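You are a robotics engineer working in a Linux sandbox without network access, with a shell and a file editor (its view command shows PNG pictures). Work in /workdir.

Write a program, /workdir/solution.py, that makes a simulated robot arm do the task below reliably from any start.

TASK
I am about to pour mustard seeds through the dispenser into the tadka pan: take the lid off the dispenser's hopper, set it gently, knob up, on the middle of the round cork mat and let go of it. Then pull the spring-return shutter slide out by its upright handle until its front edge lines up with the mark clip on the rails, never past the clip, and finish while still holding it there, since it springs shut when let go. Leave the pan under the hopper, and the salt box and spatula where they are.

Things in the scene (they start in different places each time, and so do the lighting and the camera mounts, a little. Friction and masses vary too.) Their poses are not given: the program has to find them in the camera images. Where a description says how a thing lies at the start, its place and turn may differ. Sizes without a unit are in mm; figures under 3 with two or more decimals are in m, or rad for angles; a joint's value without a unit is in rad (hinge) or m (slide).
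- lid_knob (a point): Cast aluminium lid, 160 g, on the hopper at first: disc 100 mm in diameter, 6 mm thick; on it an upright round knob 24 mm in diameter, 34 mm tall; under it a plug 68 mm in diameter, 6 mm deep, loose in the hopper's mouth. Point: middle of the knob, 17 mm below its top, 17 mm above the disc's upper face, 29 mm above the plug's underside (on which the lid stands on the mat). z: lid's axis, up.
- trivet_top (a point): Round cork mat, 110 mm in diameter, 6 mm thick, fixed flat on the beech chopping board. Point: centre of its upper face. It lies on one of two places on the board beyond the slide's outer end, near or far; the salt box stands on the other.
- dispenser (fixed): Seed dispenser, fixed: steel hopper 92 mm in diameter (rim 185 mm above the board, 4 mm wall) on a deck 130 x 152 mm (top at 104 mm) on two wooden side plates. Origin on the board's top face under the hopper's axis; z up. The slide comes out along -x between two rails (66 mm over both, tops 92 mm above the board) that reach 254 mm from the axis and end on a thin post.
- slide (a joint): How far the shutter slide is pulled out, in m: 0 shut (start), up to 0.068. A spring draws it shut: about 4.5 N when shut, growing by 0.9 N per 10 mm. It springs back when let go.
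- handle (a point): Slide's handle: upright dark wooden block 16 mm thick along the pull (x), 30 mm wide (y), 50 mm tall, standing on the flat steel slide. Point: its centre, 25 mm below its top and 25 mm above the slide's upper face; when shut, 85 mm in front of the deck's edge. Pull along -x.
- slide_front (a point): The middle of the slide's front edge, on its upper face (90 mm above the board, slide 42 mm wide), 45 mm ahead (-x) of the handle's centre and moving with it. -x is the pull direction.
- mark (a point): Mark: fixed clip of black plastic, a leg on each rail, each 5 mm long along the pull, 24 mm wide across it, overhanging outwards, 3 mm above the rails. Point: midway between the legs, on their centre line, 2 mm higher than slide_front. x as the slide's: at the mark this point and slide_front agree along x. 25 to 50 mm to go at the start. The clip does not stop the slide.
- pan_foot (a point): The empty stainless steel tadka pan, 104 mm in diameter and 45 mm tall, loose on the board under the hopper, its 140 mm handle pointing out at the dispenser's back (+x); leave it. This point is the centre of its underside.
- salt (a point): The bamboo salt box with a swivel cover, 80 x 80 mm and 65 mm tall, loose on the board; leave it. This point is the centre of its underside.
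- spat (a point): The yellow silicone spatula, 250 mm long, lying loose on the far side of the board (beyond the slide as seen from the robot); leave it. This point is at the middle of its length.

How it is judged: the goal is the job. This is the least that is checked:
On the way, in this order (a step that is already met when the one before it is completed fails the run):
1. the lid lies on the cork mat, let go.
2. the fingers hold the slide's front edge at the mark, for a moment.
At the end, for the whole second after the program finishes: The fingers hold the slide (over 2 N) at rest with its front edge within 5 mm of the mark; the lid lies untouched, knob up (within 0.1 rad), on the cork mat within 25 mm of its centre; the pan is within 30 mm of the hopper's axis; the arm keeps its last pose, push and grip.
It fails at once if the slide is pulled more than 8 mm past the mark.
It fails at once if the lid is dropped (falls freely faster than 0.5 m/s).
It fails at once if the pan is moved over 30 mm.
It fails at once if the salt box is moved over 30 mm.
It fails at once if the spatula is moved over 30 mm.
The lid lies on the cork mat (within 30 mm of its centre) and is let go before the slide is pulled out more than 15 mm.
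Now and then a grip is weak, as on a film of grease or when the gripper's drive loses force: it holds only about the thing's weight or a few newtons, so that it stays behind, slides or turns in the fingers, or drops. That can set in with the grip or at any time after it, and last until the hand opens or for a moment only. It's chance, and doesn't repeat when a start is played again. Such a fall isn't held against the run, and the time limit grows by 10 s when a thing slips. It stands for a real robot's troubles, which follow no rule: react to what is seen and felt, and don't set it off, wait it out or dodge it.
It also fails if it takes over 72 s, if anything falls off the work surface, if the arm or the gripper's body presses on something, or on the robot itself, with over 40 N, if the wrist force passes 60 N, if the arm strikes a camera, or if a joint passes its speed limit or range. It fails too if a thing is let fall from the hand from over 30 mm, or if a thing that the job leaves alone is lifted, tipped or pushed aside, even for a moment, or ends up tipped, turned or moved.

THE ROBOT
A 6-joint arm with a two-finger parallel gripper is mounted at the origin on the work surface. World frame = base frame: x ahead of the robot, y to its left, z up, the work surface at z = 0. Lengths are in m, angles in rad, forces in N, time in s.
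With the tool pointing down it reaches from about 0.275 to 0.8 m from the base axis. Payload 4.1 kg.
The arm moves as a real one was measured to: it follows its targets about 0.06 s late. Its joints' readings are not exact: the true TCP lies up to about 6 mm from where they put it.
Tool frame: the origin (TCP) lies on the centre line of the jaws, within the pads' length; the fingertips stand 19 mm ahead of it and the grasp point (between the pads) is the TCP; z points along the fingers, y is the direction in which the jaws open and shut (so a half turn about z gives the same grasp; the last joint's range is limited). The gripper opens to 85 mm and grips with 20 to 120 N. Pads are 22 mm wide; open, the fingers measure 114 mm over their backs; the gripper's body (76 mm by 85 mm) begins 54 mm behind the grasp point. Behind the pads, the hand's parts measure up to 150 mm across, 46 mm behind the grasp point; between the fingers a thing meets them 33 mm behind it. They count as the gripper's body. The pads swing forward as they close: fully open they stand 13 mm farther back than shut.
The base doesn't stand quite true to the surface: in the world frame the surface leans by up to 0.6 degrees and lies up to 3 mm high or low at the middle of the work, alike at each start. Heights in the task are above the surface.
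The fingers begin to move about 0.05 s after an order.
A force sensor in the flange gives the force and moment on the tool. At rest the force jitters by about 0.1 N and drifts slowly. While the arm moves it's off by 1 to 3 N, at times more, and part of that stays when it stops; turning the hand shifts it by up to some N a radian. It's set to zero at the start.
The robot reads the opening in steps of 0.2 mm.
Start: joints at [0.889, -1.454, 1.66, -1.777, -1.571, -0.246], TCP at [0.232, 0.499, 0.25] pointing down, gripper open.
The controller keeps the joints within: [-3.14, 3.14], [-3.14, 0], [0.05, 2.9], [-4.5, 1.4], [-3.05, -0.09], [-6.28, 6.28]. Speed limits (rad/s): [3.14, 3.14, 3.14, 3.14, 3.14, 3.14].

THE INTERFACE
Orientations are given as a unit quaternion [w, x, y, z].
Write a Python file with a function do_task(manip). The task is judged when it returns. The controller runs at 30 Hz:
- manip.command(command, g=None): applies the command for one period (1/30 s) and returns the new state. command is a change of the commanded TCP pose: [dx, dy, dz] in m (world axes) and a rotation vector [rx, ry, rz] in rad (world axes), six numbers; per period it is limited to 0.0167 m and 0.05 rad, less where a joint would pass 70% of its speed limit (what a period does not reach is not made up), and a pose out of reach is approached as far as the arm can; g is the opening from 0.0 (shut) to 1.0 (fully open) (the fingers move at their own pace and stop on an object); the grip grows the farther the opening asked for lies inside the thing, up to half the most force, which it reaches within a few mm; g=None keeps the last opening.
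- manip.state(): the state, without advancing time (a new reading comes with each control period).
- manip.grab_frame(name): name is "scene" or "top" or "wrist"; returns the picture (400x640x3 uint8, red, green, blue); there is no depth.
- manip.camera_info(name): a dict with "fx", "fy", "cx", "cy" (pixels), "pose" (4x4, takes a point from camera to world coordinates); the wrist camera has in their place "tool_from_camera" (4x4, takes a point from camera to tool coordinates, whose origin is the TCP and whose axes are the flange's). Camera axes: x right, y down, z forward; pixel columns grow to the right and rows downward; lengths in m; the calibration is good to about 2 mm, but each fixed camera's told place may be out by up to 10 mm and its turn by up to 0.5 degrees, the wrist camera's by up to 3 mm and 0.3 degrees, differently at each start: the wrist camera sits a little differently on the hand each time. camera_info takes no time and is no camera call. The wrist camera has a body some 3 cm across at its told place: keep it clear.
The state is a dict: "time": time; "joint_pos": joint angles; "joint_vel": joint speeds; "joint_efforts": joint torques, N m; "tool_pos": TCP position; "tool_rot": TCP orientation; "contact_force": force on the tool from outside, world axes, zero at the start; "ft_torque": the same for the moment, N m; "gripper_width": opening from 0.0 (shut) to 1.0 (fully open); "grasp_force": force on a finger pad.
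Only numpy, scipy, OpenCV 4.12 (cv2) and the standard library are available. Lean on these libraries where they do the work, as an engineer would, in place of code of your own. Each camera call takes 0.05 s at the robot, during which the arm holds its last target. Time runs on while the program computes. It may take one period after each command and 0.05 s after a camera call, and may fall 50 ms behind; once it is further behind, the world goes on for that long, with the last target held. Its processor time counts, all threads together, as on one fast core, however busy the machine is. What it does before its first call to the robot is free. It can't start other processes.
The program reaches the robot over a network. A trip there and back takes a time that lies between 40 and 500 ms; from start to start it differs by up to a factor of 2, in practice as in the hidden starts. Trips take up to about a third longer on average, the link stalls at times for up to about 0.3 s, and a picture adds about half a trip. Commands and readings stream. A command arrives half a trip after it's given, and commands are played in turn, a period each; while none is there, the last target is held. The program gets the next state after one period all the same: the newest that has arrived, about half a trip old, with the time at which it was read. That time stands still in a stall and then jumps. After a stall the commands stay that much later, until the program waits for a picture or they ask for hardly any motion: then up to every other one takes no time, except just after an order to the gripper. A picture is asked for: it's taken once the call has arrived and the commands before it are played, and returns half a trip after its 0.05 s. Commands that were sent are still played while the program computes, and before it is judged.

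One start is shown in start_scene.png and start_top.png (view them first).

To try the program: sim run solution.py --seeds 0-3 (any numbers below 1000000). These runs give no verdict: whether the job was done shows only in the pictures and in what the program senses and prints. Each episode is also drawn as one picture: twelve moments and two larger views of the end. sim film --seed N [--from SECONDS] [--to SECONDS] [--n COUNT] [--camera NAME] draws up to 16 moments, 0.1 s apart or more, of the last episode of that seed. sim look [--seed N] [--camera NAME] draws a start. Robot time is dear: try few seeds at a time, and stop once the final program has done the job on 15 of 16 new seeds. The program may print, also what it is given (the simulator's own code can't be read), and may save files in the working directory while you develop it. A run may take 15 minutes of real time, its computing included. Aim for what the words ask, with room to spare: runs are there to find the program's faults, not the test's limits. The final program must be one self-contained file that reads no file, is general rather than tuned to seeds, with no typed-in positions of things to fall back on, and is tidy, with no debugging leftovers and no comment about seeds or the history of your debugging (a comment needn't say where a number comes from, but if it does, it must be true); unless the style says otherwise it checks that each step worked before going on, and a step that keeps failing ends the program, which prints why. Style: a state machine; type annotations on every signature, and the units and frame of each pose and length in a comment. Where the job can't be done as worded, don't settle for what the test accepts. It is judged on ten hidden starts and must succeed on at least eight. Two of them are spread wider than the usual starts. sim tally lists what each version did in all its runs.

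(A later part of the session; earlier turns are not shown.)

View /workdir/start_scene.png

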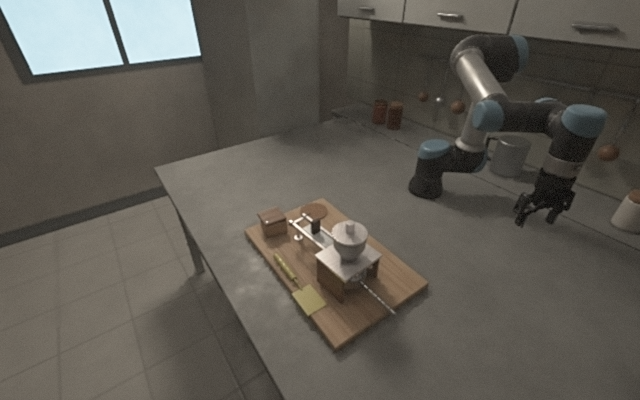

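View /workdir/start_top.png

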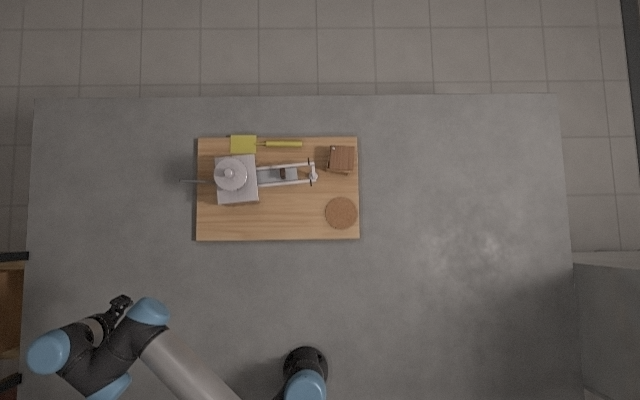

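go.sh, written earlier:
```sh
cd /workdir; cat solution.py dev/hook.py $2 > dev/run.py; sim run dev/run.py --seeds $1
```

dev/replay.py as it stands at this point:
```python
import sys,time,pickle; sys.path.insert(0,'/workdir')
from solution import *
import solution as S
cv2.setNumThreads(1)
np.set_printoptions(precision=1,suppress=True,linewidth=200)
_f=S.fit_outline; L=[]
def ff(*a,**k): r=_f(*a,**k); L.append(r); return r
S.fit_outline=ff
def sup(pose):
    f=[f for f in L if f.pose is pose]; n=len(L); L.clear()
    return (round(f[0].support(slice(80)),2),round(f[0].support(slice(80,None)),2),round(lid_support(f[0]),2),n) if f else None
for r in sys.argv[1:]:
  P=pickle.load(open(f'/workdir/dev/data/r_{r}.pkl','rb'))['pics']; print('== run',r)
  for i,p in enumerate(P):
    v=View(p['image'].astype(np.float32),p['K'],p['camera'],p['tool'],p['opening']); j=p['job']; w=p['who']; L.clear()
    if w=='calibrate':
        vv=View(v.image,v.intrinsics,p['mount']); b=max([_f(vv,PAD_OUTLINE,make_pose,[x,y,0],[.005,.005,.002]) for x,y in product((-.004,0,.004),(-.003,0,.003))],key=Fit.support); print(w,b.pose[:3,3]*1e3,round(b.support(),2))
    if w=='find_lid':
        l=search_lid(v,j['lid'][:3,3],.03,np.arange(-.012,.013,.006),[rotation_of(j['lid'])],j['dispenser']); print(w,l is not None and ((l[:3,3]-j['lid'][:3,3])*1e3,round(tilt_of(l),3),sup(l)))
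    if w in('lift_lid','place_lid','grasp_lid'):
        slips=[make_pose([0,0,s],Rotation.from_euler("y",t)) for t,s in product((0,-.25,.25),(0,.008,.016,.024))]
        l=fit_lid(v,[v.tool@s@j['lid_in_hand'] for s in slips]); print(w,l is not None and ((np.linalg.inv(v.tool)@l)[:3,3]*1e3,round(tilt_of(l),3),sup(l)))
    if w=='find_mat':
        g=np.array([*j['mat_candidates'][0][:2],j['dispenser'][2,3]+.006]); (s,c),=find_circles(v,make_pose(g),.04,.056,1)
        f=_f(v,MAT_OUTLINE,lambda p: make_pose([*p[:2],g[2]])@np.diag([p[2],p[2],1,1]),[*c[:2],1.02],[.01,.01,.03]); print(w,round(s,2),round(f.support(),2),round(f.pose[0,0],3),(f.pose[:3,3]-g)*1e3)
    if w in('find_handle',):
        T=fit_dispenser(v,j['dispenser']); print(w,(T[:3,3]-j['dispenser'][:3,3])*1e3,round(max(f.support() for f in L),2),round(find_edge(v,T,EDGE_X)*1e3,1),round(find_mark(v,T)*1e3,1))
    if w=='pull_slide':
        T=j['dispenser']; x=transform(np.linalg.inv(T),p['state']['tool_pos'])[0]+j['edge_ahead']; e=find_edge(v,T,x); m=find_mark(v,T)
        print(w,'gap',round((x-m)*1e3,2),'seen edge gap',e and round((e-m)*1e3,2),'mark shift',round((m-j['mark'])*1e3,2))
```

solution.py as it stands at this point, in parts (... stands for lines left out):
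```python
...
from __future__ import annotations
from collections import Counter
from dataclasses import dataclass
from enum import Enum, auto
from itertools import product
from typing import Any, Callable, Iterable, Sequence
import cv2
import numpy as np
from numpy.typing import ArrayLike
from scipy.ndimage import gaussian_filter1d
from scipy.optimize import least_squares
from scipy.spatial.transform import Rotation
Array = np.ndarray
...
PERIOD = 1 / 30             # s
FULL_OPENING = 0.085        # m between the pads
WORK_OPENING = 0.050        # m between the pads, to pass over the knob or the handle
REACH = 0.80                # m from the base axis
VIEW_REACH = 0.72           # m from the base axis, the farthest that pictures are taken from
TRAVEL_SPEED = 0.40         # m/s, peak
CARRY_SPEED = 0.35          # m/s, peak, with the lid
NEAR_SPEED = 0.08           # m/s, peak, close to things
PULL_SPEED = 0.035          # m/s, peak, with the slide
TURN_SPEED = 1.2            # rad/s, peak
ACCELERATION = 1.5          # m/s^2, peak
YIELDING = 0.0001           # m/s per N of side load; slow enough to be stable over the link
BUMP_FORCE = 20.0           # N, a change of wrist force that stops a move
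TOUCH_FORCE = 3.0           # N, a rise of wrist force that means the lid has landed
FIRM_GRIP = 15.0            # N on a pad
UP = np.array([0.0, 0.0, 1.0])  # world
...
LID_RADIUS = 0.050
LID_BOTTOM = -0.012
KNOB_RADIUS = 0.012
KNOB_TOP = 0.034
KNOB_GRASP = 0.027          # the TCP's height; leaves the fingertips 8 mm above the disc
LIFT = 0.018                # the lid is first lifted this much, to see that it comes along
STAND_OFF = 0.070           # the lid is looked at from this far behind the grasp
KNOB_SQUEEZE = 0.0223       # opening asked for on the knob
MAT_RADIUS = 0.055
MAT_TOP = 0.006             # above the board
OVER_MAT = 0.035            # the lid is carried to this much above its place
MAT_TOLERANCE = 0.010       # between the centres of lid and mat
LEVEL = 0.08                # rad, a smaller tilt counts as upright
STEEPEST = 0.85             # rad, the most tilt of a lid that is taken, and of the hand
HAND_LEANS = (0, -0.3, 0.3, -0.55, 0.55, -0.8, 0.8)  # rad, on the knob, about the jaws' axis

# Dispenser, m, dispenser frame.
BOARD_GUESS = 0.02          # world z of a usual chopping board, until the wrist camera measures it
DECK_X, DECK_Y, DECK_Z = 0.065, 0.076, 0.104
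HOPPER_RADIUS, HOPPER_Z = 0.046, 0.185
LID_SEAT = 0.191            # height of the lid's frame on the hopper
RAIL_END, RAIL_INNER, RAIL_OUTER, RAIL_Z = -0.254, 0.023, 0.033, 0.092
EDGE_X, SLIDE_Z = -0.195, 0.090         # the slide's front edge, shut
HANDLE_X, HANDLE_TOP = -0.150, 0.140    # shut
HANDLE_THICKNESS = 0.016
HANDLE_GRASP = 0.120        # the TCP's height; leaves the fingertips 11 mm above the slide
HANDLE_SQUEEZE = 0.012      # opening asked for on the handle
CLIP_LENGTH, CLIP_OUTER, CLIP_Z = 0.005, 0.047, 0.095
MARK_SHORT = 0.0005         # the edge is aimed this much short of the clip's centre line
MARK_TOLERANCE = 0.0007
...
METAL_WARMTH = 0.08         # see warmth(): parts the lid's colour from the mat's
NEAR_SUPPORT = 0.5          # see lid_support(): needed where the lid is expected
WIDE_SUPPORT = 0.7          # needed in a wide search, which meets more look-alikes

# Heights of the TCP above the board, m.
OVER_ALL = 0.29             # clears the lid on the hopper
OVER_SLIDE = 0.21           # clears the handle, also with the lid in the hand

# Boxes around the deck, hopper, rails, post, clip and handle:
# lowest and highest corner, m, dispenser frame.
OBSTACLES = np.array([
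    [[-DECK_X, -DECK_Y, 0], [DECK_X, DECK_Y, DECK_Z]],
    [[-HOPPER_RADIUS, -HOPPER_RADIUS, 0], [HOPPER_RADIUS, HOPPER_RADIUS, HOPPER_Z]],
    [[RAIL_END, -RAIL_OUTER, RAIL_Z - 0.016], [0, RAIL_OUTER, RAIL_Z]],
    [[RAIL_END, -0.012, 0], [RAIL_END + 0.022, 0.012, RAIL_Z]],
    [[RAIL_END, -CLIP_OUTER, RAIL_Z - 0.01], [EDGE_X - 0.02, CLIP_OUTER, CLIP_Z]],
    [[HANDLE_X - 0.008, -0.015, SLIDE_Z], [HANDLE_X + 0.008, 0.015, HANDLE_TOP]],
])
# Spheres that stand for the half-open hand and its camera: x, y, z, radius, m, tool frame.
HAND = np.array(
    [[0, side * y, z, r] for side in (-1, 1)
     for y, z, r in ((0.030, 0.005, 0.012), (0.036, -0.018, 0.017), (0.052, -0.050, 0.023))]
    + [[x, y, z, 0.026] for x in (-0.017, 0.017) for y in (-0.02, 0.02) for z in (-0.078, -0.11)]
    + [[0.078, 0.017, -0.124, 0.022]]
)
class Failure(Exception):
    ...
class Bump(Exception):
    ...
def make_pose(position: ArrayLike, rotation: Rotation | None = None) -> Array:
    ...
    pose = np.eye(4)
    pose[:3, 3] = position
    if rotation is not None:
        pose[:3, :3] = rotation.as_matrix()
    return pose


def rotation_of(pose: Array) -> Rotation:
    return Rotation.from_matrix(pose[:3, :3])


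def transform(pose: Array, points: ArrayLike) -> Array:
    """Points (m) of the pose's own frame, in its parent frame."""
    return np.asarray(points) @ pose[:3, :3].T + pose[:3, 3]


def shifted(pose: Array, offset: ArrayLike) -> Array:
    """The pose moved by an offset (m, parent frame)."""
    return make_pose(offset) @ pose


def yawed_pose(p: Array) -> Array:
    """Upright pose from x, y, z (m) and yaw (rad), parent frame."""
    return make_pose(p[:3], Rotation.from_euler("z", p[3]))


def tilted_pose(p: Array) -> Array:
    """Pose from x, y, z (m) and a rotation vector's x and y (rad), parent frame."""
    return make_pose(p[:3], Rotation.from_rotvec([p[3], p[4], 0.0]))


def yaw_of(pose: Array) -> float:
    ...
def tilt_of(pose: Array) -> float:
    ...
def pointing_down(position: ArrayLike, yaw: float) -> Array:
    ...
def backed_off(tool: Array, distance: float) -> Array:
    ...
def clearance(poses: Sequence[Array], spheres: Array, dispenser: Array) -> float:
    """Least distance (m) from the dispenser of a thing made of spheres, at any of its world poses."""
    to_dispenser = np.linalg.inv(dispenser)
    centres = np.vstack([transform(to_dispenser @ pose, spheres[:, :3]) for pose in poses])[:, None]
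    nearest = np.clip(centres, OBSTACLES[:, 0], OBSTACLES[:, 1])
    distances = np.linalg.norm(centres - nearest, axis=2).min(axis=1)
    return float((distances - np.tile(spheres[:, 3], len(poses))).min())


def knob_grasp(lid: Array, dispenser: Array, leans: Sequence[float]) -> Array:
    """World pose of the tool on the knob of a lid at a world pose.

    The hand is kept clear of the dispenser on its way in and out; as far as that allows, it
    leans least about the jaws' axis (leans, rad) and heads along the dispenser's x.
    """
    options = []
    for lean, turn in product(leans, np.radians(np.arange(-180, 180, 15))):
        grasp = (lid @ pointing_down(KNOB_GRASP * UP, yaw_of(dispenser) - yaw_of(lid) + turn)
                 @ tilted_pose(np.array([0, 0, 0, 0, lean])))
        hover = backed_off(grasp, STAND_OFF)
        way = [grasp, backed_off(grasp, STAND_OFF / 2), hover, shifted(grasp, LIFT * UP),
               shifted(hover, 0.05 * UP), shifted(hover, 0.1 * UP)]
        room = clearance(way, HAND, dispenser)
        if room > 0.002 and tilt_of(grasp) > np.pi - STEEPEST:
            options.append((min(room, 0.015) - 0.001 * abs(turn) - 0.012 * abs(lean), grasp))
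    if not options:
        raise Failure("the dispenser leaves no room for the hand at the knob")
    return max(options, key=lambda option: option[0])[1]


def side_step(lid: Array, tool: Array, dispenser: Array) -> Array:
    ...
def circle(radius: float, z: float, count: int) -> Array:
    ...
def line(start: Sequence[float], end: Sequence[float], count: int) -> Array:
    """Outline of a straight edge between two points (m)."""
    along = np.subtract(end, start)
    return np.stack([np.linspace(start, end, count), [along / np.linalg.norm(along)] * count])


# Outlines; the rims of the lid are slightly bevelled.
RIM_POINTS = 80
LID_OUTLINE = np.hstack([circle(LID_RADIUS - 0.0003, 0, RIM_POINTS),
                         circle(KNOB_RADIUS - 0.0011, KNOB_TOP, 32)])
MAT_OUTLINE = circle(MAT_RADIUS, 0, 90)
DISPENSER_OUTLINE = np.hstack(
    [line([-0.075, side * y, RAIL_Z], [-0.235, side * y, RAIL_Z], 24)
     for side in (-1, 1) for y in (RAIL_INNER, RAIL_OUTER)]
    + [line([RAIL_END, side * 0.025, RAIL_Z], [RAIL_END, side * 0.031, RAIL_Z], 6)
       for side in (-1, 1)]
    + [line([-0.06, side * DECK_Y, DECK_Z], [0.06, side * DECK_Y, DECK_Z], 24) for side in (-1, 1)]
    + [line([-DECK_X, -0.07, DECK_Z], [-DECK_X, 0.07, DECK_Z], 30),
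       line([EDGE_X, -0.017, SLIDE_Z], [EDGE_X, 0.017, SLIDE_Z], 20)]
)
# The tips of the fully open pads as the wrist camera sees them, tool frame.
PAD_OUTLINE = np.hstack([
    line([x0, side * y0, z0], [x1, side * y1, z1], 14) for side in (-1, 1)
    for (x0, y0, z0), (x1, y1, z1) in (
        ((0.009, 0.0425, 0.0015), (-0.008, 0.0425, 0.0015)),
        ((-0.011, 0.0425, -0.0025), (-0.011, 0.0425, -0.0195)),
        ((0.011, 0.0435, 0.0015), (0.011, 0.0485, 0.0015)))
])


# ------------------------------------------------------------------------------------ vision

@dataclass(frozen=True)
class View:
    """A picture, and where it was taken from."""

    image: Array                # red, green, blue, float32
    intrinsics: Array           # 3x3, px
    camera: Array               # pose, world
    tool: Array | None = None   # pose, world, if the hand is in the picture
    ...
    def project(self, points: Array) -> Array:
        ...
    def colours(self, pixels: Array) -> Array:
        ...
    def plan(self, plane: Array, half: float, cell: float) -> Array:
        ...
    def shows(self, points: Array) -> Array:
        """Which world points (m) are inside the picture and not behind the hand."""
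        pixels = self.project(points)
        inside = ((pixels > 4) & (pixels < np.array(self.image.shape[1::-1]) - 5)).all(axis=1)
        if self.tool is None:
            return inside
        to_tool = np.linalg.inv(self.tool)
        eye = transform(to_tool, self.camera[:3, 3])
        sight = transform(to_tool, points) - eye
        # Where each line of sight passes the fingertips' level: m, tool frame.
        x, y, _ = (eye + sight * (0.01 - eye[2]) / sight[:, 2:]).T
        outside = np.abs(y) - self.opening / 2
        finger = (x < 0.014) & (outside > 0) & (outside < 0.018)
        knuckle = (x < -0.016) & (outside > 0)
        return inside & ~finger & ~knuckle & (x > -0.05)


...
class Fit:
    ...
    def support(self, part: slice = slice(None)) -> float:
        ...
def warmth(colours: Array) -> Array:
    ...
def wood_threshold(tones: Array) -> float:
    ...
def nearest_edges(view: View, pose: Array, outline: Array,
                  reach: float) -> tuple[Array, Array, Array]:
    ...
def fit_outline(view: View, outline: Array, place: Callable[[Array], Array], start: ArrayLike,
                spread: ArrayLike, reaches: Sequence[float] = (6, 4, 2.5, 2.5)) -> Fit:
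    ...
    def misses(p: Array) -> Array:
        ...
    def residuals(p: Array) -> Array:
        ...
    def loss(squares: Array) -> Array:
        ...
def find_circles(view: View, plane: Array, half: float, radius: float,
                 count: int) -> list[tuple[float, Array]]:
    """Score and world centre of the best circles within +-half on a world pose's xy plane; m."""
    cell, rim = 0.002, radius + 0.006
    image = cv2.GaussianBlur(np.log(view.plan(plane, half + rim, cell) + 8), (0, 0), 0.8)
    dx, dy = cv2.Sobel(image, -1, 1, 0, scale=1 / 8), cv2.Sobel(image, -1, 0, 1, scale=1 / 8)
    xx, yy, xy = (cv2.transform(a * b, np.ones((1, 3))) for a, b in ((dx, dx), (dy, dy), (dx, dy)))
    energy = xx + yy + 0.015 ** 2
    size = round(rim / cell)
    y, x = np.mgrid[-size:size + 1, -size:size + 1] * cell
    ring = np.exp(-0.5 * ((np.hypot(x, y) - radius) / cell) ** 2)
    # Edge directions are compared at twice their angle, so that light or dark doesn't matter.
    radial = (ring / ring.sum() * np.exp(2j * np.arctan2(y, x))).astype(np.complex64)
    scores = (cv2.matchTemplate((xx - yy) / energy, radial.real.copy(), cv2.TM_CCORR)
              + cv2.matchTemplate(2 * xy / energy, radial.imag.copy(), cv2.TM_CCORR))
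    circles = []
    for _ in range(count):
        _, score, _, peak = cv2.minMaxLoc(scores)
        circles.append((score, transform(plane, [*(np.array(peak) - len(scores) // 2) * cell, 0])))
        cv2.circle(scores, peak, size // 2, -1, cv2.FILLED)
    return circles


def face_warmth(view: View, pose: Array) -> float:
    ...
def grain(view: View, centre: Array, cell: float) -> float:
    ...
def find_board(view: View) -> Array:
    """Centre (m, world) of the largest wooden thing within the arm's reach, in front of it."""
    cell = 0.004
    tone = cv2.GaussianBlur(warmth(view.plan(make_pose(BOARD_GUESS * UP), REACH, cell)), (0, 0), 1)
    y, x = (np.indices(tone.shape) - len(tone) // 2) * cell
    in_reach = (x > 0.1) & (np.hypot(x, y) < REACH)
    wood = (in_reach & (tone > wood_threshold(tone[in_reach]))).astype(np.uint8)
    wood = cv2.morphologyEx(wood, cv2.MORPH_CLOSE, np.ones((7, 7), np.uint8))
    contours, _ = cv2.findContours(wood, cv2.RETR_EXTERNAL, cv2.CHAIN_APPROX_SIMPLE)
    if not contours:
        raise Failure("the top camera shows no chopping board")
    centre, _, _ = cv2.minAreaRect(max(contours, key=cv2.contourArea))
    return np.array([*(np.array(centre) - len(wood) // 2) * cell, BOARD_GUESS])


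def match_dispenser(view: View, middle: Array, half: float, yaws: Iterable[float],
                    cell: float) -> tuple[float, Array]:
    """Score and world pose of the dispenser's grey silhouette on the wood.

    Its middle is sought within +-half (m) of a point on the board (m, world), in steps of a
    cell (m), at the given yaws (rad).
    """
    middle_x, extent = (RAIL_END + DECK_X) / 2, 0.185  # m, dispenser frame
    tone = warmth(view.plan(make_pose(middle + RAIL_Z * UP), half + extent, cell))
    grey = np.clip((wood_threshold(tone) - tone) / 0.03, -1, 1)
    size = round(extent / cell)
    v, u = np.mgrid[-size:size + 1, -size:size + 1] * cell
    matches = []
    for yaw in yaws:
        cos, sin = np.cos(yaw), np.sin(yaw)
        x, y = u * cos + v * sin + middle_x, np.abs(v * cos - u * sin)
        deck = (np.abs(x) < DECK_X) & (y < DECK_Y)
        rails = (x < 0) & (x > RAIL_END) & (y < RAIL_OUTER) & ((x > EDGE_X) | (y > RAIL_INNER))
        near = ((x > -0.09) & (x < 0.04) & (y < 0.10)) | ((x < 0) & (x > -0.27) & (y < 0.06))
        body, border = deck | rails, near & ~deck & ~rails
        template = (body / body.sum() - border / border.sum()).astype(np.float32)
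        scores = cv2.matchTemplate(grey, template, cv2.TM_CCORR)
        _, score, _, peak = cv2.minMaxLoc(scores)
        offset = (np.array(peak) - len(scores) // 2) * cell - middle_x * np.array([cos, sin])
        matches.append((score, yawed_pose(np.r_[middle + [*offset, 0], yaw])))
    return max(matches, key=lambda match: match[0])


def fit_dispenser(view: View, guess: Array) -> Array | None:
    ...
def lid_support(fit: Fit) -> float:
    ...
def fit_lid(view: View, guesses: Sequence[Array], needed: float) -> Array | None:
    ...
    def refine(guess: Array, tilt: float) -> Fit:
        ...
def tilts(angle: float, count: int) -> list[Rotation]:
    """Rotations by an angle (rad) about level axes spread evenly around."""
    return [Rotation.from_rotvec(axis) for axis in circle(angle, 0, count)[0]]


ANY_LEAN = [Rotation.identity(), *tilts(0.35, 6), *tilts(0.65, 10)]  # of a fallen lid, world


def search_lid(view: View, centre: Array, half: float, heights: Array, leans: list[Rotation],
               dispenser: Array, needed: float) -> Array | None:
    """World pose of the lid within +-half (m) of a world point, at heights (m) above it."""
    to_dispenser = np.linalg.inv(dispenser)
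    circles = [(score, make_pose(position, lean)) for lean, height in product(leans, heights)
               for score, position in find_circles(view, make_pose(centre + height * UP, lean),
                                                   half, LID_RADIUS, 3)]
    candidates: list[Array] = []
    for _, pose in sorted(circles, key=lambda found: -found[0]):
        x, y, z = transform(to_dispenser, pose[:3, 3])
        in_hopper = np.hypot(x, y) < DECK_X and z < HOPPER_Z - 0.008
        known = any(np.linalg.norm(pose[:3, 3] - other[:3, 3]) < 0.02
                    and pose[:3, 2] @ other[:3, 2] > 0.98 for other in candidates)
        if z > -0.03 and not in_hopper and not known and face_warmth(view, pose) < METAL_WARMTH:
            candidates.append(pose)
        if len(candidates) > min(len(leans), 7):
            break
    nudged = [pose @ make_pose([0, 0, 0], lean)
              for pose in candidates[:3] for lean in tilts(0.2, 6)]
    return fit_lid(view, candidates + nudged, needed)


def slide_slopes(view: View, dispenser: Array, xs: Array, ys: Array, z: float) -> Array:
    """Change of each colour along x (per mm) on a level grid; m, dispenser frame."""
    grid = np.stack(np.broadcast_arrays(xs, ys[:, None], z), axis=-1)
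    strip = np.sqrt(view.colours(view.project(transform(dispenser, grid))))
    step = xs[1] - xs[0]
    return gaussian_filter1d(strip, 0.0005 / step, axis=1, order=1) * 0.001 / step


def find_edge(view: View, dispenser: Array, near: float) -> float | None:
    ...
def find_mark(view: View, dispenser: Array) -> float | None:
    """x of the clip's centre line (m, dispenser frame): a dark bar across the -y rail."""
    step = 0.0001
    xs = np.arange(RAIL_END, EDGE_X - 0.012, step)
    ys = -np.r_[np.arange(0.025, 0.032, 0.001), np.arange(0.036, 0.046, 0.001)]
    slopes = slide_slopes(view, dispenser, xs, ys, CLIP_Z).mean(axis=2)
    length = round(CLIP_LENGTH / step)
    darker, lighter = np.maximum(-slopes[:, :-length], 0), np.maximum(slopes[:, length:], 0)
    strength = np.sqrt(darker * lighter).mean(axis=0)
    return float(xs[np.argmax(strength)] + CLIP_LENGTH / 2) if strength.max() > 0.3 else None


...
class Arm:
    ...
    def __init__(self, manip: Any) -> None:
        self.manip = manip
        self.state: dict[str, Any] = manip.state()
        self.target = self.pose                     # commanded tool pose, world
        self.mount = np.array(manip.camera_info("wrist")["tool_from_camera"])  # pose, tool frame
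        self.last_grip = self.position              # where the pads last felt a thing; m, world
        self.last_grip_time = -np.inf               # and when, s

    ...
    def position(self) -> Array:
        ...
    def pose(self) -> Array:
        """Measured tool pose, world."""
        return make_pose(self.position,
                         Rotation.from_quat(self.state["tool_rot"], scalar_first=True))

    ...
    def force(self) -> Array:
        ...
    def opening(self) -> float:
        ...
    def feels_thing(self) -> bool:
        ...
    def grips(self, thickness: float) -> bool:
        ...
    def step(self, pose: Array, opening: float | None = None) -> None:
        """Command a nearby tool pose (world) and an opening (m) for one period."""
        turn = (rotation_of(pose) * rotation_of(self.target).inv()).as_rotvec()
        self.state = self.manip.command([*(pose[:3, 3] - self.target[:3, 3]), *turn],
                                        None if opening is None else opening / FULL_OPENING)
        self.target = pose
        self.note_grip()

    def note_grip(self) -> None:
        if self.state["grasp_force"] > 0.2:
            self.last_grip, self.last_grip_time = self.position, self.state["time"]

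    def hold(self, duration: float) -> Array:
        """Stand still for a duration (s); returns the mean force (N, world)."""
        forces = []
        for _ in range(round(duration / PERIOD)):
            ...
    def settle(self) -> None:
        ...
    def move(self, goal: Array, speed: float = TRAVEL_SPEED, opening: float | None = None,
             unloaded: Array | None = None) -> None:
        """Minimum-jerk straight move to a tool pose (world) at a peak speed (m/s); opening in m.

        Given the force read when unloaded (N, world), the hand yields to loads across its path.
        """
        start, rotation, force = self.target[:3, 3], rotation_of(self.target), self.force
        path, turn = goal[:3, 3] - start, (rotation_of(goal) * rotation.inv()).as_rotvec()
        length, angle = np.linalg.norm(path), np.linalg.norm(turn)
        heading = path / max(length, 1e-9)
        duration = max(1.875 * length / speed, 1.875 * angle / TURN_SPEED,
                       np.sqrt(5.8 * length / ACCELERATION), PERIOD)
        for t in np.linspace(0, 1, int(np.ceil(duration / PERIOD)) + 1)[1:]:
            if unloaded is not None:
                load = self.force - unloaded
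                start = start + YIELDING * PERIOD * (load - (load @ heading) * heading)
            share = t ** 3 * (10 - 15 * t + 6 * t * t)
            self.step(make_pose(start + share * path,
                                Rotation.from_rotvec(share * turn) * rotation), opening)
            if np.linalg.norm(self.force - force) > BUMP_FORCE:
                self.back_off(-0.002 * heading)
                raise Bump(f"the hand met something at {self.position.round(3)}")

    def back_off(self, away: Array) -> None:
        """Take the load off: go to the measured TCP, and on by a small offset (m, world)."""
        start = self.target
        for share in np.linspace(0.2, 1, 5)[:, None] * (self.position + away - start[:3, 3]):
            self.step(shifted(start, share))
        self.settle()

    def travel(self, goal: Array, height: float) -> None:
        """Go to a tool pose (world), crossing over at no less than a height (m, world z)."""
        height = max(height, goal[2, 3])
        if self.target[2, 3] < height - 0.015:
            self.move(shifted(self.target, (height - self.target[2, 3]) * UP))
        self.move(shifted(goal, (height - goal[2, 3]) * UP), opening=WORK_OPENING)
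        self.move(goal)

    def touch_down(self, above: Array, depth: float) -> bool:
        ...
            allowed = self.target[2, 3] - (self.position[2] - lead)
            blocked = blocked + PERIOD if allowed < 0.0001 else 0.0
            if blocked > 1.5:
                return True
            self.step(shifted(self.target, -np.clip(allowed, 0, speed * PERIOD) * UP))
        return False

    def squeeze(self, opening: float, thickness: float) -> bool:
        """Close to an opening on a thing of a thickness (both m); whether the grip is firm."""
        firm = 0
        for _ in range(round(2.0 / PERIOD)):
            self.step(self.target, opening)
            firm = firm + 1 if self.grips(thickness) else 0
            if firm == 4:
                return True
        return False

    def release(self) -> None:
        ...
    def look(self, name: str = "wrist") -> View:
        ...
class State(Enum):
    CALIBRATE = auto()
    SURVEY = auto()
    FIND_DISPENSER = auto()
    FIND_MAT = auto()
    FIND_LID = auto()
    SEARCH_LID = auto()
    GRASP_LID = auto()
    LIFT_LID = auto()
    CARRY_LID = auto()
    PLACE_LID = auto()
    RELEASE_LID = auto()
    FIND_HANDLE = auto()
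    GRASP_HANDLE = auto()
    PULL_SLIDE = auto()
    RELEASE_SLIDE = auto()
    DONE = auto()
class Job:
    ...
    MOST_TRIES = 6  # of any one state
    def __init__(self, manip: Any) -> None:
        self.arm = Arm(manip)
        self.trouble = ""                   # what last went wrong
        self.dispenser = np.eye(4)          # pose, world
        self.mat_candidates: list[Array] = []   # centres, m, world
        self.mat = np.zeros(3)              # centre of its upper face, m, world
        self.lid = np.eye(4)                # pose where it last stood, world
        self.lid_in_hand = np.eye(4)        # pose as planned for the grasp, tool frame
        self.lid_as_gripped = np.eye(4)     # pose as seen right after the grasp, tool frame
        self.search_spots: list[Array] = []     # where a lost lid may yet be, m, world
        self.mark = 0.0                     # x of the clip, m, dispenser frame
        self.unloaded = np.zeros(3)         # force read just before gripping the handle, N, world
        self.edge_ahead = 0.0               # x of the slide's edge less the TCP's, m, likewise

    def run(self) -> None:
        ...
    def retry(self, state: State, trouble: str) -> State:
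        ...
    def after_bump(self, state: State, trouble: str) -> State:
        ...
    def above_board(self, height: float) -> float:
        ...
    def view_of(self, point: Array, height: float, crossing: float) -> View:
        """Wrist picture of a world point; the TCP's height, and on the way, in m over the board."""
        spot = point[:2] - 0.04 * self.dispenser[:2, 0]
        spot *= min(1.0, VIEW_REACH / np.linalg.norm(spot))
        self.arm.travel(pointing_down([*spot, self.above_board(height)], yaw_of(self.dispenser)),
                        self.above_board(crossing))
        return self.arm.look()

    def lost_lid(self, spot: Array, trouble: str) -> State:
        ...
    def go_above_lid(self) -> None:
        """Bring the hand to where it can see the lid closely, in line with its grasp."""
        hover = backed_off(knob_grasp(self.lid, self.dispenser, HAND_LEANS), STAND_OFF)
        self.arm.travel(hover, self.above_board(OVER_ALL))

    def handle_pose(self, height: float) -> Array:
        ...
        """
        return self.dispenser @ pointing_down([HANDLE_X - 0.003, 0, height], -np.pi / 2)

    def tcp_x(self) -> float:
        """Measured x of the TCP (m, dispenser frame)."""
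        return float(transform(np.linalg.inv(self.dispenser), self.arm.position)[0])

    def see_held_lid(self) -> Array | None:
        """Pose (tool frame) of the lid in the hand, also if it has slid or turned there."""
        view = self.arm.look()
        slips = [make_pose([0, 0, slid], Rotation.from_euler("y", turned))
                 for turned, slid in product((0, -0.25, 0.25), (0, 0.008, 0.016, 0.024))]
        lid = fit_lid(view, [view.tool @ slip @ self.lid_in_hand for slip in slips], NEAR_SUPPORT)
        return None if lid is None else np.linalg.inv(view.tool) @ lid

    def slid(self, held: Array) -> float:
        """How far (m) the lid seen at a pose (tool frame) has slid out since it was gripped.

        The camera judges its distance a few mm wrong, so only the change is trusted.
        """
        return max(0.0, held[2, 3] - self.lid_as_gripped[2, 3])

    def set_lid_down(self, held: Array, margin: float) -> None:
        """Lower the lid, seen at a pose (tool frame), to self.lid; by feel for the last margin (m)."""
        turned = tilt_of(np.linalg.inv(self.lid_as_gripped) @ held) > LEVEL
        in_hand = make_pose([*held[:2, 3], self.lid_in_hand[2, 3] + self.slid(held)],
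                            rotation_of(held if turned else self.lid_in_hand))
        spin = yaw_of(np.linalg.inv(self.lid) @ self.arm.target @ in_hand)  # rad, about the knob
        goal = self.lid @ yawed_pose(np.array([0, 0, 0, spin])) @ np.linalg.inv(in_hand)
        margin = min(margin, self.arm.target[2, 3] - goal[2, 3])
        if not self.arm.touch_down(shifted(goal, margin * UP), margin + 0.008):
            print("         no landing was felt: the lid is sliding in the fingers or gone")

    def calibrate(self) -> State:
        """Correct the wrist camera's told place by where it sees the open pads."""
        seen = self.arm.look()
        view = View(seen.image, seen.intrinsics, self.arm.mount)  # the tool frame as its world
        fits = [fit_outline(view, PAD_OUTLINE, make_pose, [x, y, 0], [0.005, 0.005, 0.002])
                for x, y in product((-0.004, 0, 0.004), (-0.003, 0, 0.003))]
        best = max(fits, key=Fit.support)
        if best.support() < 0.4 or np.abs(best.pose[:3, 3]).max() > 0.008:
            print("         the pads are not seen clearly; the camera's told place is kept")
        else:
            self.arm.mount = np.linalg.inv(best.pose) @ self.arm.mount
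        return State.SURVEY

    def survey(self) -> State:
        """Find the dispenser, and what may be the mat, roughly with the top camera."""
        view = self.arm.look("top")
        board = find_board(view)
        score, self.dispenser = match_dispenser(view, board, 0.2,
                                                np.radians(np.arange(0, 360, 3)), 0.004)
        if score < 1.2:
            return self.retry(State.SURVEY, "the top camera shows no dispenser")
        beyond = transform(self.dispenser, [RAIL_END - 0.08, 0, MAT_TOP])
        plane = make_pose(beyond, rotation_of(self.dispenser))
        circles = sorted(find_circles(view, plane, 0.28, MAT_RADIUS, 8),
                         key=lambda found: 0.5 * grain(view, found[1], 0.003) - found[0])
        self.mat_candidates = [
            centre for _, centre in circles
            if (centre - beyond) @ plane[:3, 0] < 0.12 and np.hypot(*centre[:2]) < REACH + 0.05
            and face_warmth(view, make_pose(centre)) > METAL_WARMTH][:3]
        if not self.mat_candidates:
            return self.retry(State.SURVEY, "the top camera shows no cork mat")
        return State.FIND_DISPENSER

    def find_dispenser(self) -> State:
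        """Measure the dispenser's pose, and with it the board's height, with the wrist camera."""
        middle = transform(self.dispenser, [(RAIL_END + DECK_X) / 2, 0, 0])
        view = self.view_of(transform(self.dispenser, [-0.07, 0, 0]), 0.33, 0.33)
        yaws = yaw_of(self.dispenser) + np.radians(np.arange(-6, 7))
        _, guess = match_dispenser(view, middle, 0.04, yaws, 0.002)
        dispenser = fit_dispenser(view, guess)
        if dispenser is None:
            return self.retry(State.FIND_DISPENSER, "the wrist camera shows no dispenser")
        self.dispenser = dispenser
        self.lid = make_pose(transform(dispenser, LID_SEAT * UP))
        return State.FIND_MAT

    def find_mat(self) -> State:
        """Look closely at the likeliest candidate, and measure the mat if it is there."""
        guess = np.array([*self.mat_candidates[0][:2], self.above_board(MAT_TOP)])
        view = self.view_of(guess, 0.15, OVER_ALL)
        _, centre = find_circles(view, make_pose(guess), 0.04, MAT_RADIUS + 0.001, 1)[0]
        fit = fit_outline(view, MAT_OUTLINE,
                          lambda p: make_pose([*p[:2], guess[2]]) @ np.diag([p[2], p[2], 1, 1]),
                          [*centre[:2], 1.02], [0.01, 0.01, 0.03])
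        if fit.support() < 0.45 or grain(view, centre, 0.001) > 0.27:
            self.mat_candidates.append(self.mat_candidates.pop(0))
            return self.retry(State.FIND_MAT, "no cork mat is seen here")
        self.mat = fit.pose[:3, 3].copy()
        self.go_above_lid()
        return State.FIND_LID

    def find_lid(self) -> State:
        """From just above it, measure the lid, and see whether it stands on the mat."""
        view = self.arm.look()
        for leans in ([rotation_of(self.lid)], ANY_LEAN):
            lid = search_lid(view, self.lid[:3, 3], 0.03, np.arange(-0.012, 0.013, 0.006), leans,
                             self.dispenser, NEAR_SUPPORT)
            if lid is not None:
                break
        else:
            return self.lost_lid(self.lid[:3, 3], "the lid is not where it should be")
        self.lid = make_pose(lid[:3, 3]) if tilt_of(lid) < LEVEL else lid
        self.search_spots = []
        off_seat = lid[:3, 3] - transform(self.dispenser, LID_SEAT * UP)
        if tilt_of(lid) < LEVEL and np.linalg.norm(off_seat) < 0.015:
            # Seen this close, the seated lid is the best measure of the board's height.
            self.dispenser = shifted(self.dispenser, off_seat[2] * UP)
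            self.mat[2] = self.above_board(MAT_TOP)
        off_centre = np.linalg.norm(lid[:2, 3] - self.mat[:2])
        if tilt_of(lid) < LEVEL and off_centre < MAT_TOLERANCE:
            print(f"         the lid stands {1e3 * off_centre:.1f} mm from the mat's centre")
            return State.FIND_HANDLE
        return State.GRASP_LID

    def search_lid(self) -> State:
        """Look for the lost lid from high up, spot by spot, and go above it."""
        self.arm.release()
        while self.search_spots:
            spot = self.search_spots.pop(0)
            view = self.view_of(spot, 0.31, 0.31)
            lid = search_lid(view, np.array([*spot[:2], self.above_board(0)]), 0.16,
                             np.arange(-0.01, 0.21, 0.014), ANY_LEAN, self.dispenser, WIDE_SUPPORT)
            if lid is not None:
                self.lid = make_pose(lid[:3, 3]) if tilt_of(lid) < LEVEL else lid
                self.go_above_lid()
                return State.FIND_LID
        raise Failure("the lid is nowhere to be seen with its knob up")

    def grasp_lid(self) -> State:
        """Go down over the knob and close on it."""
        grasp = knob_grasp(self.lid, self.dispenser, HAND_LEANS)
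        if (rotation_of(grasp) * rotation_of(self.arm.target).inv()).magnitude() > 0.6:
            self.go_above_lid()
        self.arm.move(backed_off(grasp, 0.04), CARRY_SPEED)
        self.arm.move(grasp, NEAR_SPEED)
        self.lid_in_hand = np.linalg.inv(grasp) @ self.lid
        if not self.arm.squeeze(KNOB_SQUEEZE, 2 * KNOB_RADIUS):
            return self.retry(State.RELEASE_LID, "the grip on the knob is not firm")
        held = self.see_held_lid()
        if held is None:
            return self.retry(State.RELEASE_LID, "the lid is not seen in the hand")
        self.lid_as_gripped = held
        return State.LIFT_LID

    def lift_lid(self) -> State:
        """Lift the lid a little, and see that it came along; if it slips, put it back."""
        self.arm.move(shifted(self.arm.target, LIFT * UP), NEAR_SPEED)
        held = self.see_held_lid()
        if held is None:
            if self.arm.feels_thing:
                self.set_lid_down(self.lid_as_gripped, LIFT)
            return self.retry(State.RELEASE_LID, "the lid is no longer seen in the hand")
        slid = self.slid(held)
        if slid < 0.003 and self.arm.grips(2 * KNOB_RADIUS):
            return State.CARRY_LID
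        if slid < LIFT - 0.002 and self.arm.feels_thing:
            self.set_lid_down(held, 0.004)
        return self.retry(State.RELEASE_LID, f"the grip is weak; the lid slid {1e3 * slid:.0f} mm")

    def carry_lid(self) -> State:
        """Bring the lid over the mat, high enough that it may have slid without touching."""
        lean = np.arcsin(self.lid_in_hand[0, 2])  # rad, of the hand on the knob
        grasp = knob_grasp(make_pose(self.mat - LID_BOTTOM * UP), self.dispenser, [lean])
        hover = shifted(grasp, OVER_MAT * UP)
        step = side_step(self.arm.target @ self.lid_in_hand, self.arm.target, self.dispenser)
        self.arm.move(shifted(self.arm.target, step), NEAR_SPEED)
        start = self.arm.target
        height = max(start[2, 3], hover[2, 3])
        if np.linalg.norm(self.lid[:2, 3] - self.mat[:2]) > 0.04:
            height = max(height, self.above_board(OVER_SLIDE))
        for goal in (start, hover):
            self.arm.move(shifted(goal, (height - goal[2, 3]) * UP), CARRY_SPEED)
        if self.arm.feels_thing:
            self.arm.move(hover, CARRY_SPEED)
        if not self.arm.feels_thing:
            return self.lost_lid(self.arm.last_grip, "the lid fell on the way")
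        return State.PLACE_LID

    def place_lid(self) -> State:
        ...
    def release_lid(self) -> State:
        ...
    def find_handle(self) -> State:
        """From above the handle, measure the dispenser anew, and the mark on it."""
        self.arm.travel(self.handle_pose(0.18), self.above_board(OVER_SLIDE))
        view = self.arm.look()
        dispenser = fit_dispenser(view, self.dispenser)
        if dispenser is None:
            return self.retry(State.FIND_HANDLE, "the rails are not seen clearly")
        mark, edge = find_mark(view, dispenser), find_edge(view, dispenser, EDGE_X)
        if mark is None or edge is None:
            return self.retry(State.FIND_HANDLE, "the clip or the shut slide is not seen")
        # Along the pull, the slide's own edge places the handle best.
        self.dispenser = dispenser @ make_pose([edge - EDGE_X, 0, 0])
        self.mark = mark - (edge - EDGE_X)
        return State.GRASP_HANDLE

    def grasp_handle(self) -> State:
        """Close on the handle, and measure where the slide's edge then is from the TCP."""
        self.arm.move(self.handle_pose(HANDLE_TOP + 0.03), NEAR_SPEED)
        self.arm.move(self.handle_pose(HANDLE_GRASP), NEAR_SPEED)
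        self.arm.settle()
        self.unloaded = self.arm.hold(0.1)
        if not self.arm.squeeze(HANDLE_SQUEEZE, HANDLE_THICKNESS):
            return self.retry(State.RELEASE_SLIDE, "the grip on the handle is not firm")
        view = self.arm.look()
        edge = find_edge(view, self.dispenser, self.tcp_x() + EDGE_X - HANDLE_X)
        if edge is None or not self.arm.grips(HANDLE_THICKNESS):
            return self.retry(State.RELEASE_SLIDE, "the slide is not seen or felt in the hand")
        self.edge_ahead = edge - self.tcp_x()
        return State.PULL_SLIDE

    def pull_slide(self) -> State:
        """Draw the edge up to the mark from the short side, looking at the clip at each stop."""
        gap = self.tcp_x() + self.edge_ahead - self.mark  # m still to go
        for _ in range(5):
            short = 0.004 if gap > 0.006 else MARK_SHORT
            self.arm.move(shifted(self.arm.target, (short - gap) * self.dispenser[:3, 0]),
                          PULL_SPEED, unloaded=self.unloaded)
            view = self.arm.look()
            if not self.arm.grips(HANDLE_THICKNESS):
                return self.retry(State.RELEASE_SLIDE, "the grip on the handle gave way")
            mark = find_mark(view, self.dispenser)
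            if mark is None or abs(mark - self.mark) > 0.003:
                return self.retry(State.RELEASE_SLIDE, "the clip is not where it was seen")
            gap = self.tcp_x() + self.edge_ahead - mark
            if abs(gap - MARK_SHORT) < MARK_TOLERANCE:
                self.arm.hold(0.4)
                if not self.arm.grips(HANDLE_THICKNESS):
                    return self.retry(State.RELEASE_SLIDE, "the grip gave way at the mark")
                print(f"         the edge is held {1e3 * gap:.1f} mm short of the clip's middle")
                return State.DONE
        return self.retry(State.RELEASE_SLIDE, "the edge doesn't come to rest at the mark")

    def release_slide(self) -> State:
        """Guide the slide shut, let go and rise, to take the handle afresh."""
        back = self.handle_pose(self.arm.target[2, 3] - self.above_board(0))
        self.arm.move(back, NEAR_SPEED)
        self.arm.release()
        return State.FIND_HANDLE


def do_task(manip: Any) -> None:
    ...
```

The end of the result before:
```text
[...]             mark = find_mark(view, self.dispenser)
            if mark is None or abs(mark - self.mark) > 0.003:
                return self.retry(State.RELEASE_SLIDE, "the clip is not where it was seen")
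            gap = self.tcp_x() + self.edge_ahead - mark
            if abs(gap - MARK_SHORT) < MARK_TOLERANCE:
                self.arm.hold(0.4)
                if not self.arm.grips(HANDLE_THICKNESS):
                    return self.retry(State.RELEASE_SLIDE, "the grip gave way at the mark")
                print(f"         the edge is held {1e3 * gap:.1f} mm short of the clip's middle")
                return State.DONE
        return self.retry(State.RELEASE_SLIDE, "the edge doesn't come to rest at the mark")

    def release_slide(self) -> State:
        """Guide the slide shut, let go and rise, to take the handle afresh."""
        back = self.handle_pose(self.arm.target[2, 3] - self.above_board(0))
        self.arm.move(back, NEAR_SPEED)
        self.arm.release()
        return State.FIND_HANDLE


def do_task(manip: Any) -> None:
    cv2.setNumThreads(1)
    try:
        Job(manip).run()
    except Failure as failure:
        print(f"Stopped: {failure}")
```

```bash
cd /workdir; python3 - <<'E'
exec(open('/workdir/dev/ed.py').read())
between('    def travel(','    def squeeze(','''    def cross(self, goal: Array, speed: float, opening: float | None = None) -> None:
        """Move as move() does, and check the arrival: the controller may cut long moves short."""
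        for allowed in (0.002, 0.015):  # m
            self.move(goal, speed, opening)
            self.settle()
            missed = np.linalg.norm(self.position - goal[:3, 3])  # m
            if missed > 0.002:
                self.target = self.pose
            if missed < allowed:
                return
        raise Failure(f"the arm doesn't reach {goal[:3, 3].round(3)}")

    def travel(self, goal: Array, height: float) -> None:
        """Go to a tool pose (world), crossing over at no less than a height (m, world z)."""
        height = max(height, goal[2, 3])
        if self.target[2, 3] < height - 0.015:
            self.move(at_height(self.target, height))
        self.cross(at_height(goal, height), TRAVEL_SPEED, WORK_OPENING)
        self.move(goal)

    def touch_down(self, expected: float) -> bool:
        """Lower a held thing until it is felt to land, the TCP about at expected (m, world z).

        The target leads the delayed reading by only a little, and by less near the end. That
        bounds the force wherever the thing lands, however slow the link is.
        """
        self.settle()
        free = self.hold(0.15)[2]                       # N, world z
        sag = self.position[2] - self.target[2, 3]      # m, world z
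        blocked = 0.0                                   # s
        while self.target[2, 3] > expected - 0.008 and self.feels_thing and blocked < 1.5:
            if self.force[2] - free > TOUCH_FORCE:
                self.settle()
                load = self.hold(0.15)[2] - free        # N, world z
                if self.position[2] - self.target[2, 3] < sag + 0.0001:
                    free += load  # the arm isn't pushed up, so the sensor has shifted
                elif load > 0.7 * TOUCH_FORCE:
                    return True
            lead = np.interp(self.target[2, 3] - expected, [0.007, 0.015], [0.0007, 0.0025])  # m
            drop = np.clip(self.target[2, 3] - self.position[2] + lead, 0, lead / 4)          # m
            blocked = blocked + PERIOD if drop < 0.0001 else 0.0
            self.step(shifted(self.target, -drop * UP))
        return blocked >= 1.5

''')
rep('''def yawed_pose(''','''def at_height(pose: Array, z: float) -> Array:
    """The pose moved straight up or down to z (m, parent frame)."""
    return shifted(pose, (z - pose[2, 3]) * UP)


def yawed_pose(''')
rep('''def rotation_of(pose: Array) -> Rotation:
''','''def rotation_of(pose: Array) -> Rotation:
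    """The pose's rotation, in its parent frame."""
''')
rep('''    def note_grip(self) -> None:
''','''    def note_grip(self) -> None:
        """Remember where and when the pads last felt a thing."""
''')
rep('"""Least distance (m) from the dispenser of a thing made of spheres, at any of its world poses."""','"""Least distance (m) between a thing of spheres and the dispenser; all poses: world."""')
between('    def set_lid_down(','    def calibrate(','''    def set_lid_down(self, held: Array) -> None:
        """Lower the lid, seen at a pose (tool frame), to self.lid until it is felt to land."""
        turned = tilt_of(np.linalg.inv(self.lid_as_gripped) @ held) > LEVEL
        in_hand = make_pose([*held[:2, 3], self.lid_in_hand[2, 3] + self.slid(held)],
                            rotation_of(held if turned else self.lid_in_hand))  # lid, tool frame
        spin = yaw_of(np.linalg.inv(self.lid) @ self.arm.target @ in_hand)  # rad, about the knob
        goal = self.lid @ yawed_pose([0, 0, 0, spin]) @ np.linalg.inv(in_hand)  # tool pose, world
        self.arm.move(at_height(goal, self.arm.target[2, 3]), NEAR_SPEED)
        if not self.arm.touch_down(goal[2, 3]):
            print("         no landing was felt: the lid is sliding in the fingers or gone")

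''')
rep('def yawed_pose(p: Array)','def yawed_pose(p: Sequence[float] | Array)')
rep('def tilted_pose(p: Array)','def tilted_pose(p: Sequence[float] | Array)')
rep('tilted_pose(np.array([0, 0, 0, 0, lean])))','tilted_pose([0, 0, 0, 0, lean]))  # tool pose, world')
rep("        hover = backed_off(grasp, STAND_OFF)\n","        hover = backed_off(grasp, STAND_OFF)            # tool pose, world\n")
rep("        room = clearance(way, HAND, dispenser)\n","        room = clearance(way, HAND, dispenser)          # m\n")
rep('self.set_lid_down(self.lid_as_gripped, LIFT)','self.set_lid_down(self.lid_as_gripped)')
rep('self.set_lid_down(held, 0.004)','self.set_lid_down(held)')
rep('''        if held is None:
            self.set_lid_down(self.lid_as_gripped, OVER_MAT)
        else:
            self.set_lid_down(held, 0.008 if self.slid(held) < 0.003 else 0.012)
''','''        self.set_lid_down(self.lid_as_gripped if held is None else held)
''')
between("        lean = np.arcsin(","        if self.arm.feels_thing:\n            self.arm.move(hover",'''        lean = np.arcsin(self.lid_in_hand[0, 2])  # rad, of the hand on the knob
        placed = make_pose(self.mat - LID_BOTTOM * UP)  # lid pose, world
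        hover = shifted(knob_grasp(placed, self.dispenser, [lean]), OVER_MAT * UP)  # tool, world
        aside = side_step(self.arm.target @ self.lid_in_hand, self.arm.target, self.dispenser)
        self.arm.move(shifted(self.arm.target, aside), NEAR_SPEED)
        height = max(self.arm.target[2, 3], hover[2, 3])  # m, world z
        if np.linalg.norm(self.lid[:2, 3] - self.mat[:2]) > 0.04:
            height = max(height, self.above_board(OVER_SLIDE))
        self.arm.move(at_height(self.arm.target, height), CARRY_SPEED)
        self.arm.cross(at_height(hover, height), CARRY_SPEED)
''')
rep('''        self.edge_ahead = edge - self.tcp_x()
''','''        if self.see_mark(view) is None:
            return self.retry(State.RELEASE_SLIDE, "the clip is not where it was seen")
        self.edge_ahead = edge - self.tcp_x()
''')
rep('''            mark = find_mark(view, self.dispenser)
            if mark is None or abs(mark - self.mark) > 0.003:
''','''            mark = self.see_mark(view)  # m, dispenser x
            if mark is None:
''')
rep('''    def see_held_lid(''','''    def see_mark(self, view: View) -> float | None:
        """x of the clip (m, dispenser frame), if it agrees with the first sight of it."""
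        mark = find_mark(view, self.dispenser)
        return mark if mark is not None and abs(mark - self.mark) < 0.003 else None

    def see_held_lid(''')
rep("xs = np.arange(RAIL_END, EDGE_X - 0.012, step)","xs = np.arange(RAIL_END - 0.002, EDGE_X - 0.012, step)")
rep("less the TCP's, m, likewise","less the TCP's, m, dispenser frame")
rep("# x of the slide's edge less the TCP's, m, dispenser frame","# the slide edge's x less the TCP's, m, dispenser frame")
rep("def search_lid(view: View","def locate_lid(view: View")
s=s.replace("lid = search_lid(view","lid = locate_lid(view")
# frames of local poses and lengths
for a,c in (
 ("        spot = point[:2] - 0.04 * self.dispenser[:2, 0]","the TCP's xy, m, world"),
 ("        board = find_board(view)","m, world"),
 ("        beyond = transform(self.dispenser, [RAIL_END - 0.08, 0, MAT_TOP])","m, world"),
 ("        plane = make_pose(beyond, rotation_of(self.dispenser))","pose, world"),
 ("        middle = transform(self.dispenser, [(RAIL_END + DECK_X) / 2, 0, 0])","m, world"),
 ("        _, guess = match_dispenser(view, middle, 0.04, yaws, 0.002)","pose, world"),
 ("        dispenser = fit_dispenser(view, guess)","pose, world"),
 ("        guess = np.array([*self.mat_candidates[0][:2], self.above_board(MAT_TOP)])","m, world"),
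 ("        off_seat = lid[:3, 3] - transform(self.dispenser, LID_SEAT * UP)","m, world"),
 ("        off_centre = np.linalg.norm(lid[:2, 3] - self.mat[:2])","m"),
 ("            spot = self.search_spots.pop(0)","m, world"),
 ("        grasp = knob_grasp(self.lid, self.dispenser, HAND_LEANS)","tool pose, world"),
 ("        slid = self.slid(held)","m, tool z"),
 ("        dispenser = fit_dispenser(view, self.dispenser)","pose, world"),
 ("        mark, edge = find_mark(view, dispenser), find_edge(view, dispenser, EDGE_X)","m, its x"),
 ("        edge = find_edge(view, self.dispenser, self.tcp_x() + EDGE_X - HANDLE_X)","m, its x"),
 ("            short = 0.004 if gap > 0.006 else MARK_SHORT","m left after this move"),
 ("        back = self.handle_pose(self.arm.target[2, 3] - self.above_board(0))","tool pose, world"),
 ("        length, angle = np.linalg.norm(path), np.linalg.norm(turn)","m, rad"),
 ("                load = self.force - unloaded","N, world"),
 ("        start = self.target","tool pose, world"),
 ("    cell = 0.004","m"),("    cell, rim = 0.002, radius + 0.006","m"),("    step = 0.0001","m"),
 ("    step = xs[1] - xs[0]","m"),
 ("        x, y, z = transform(to_dispenser, pose[:3, 3])","m, dispenser frame"),
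 ("    y, x = (np.indices(tone.shape) - len(tone) // 2) * cell","m, world"),
 ("        x, y = u * cos + v * sin + middle_x, np.abs(v * cos - u * sin)","m, dispenser frame"),
 ("        eye = transform(to_tool, self.camera[:3, 3])","m, tool frame"),
 ):
    rep(a+"\n",a+"  # "+c+"\n")
s=s.replace("        held = self.see_held_lid()\n","        held = self.see_held_lid()  # pose, tool frame\n")
rep('''        fit = fit_outline(view, MAT_OUTLINE,
''','''        # The radius is left free, as the shadow at the mat's rim makes it look larger.
        fit = fit_outline(view, MAT_OUTLINE,
''')
rep('''        hover = backed_off(knob_grasp(self.lid, self.dispenser, HAND_LEANS), STAND_OFF)
        self.arm.travel(hover,''','''        grasp = knob_grasp(self.lid, self.dispenser, HAND_LEANS)  # tool pose, world
        self.arm.travel(backed_off(grasp, STAND_OFF),''')
rep('''        """Draw the edge up to the mark from the short side, looking at the clip at each stop."""
''','''        """Draw the edge up to the mark from the short side, looking at the clip at each stop.

        The edge is hard to see over the rails' end; while the grip is firm it moves with the TCP.
        """
''')
save()
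E
awk 'length>100{print FILENAME": "FNR": "length}' solution.py
python3 - <<'E'
import ast
t=ast.parse(open('/workdir/solution.py').read())
for n in ast.walk(t):
    if isinstance(n,ast.FunctionDef):
        if n.returns is None or any(a.annotation is None and a.arg!='self' for a in n.args.args): print('unannotated',n.name)
names=[n.id for n in ast.walk(t) if isinstance(n,ast.Name)]
print([x for x in set(names) if x.isupper() and names.count(x)==1])
E
sed -i 's/search_lid(v/locate_lid(v/; s/,j\[.dispenser.\]); print(w,l is/,j["dispenser"],.5); print(w,l is/; s/for s in slips\]);/for s in slips],.5);/' dev/replay.py; bash dev/go.sh 200-203
```

```text
['RELEASE_LID', 'LIFT_LID', 'FIND_DISPENSER', 'SURVEY', 'GRASP_HANDLE', 'MOST_TRIES', 'PULL_SLIDE', 'FIND_MAT', 'FIND_LID', 'GRASP_LID', 'SEARCH_LID', 'CARRY_LID', 'PLACE_LID', 'CALIBRATE', 'DONE', 'RELEASE_SLIDE', 'FIND_HANDLE']
seed 200: ran (36.58 s, 0.82 s of it while the program computed)
  peaks (forces smoothed over 0.04 s; joint_speed as a share of its limit): {'wrist_N': 10.81, 'joint_speed': 0.46}
  printed:
      0.0 s  CALIBRATE
      0.4 s  SURVEY
      0.9 s  FIND_DISPENSER
      5.3 s  FIND_MAT
     11.0 s  FIND_LID
     11.4 s  GRASP_LID
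     13.7 s  LIFT_LID
     14.7 s  CARRY_LID
     18.0 s  PLACE_LID
     23.6 s  RELEASE_LID
     24.4 s  FIND_LID
             the lid stands 0.6 mm from the mat's centre
     24.9 s  FIND_HANDLE
     29.1 s  GRASP_HANDLE
     32.1 s  PULL_SLIDE
             the edge is held 0.4 mm short of the clip's middle
    saved 11
seed 201: ran (36.95 s, 0.89 s of it while the program computed)
  peaks (forces smoothed over 0.04 s; joint_speed as a share of its limit): {'wrist_N': 8.17, 'joint_speed': 0.45}
  printed:
      0.0 s  CALIBRATE
      0.4 s  SURVEY
      1.0 s  FIND_DISPENSER
      4.5 s  FIND_MAT
     10.8 s  FIND_LID
     11.2 s  GRASP_LID
     13.6 s  LIFT_LID
     14.7 s  CARRY_LID
     18.2 s  PLACE_LID
     24.3 s  RELEASE_LID
     25.2 s  FIND_LID
             the lid stands 1.2 mm from the mat's centre
     25.7 s  FIND_HANDLE
     29.8 s  GRASP_HANDLE
     32.6 s  PULL_SLIDE
             the edge is held 0.5 mm short of the clip's middle
    saved 10
seed 202: ran (35.63 s, 0.9 s of it while the program computed)
  peaks (forces smoothed over 0.04 s; joint_speed as a share of its limit): {'wrist_N': 9.34, 'joint_speed': 0.44}
  printed:
      0.0 s  CALIBRATE
      0.3 s  SURVEY
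      0.8 s  FIND_DISPENSER
      4.7 s  FIND_MAT
     10.4 s  FIND_LID
     10.8 s  GRASP_LID
     13.0 s  LIFT_LID
     14.0 s  CARRY_LID
     17.1 s  PLACE_LID
     22.6 s  RELEASE_LID
     23.4 s  FIND_LID
             the lid stands 0.8 mm from the mat's centre
     23.9 s  FIND_HANDLE
     27.9 s  GRASP_HANDLE
     30.6 s  PULL_SLIDE
             the edge is held 0.3 mm short of the clip's middle
    saved 9
seed 203: ran (37.25 s, 1.15 s of it while the program computed)
  peaks (forces smoothed over 0.04 s; joint_speed as a share of its limit): {'wrist_N': 8.3, 'joint_speed': 0.44}
  printed:
      0.0 s  CALIBRATE
      0.4 s  SURVEY
      0.9 s  FIND_DISPENSER
      4.9 s  FIND_MAT
     10.8 s  FIND_LID
     11.3 s  GRASP_LID
     14.1 s  LIFT_LID
     15.4 s  CARRY_LID
     18.7 s  PLACE_LID
     24.4 s  RELEASE_LID
     25.3 s  FIND_LID
             the lid stands 0.8 mm from the mat's centre
     25.8 s  FIND_HANDLE
     30.1 s  GRASP_HANDLE
     32.8 s  PULL_SLIDE
             the edge is held 0.4 mm short of the clip's middle
    saved 12
seed 200 drawn, picture: /workdir/pics/film_18_200.png
seed 201 drawn, picture: /workdir/pics/film_18_201.png
seed 202 drawn, picture: /workdir/pics/film_18_202.png
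seed 203 drawn, picture: /workdir/pics/film_18_203.png
4 run
```

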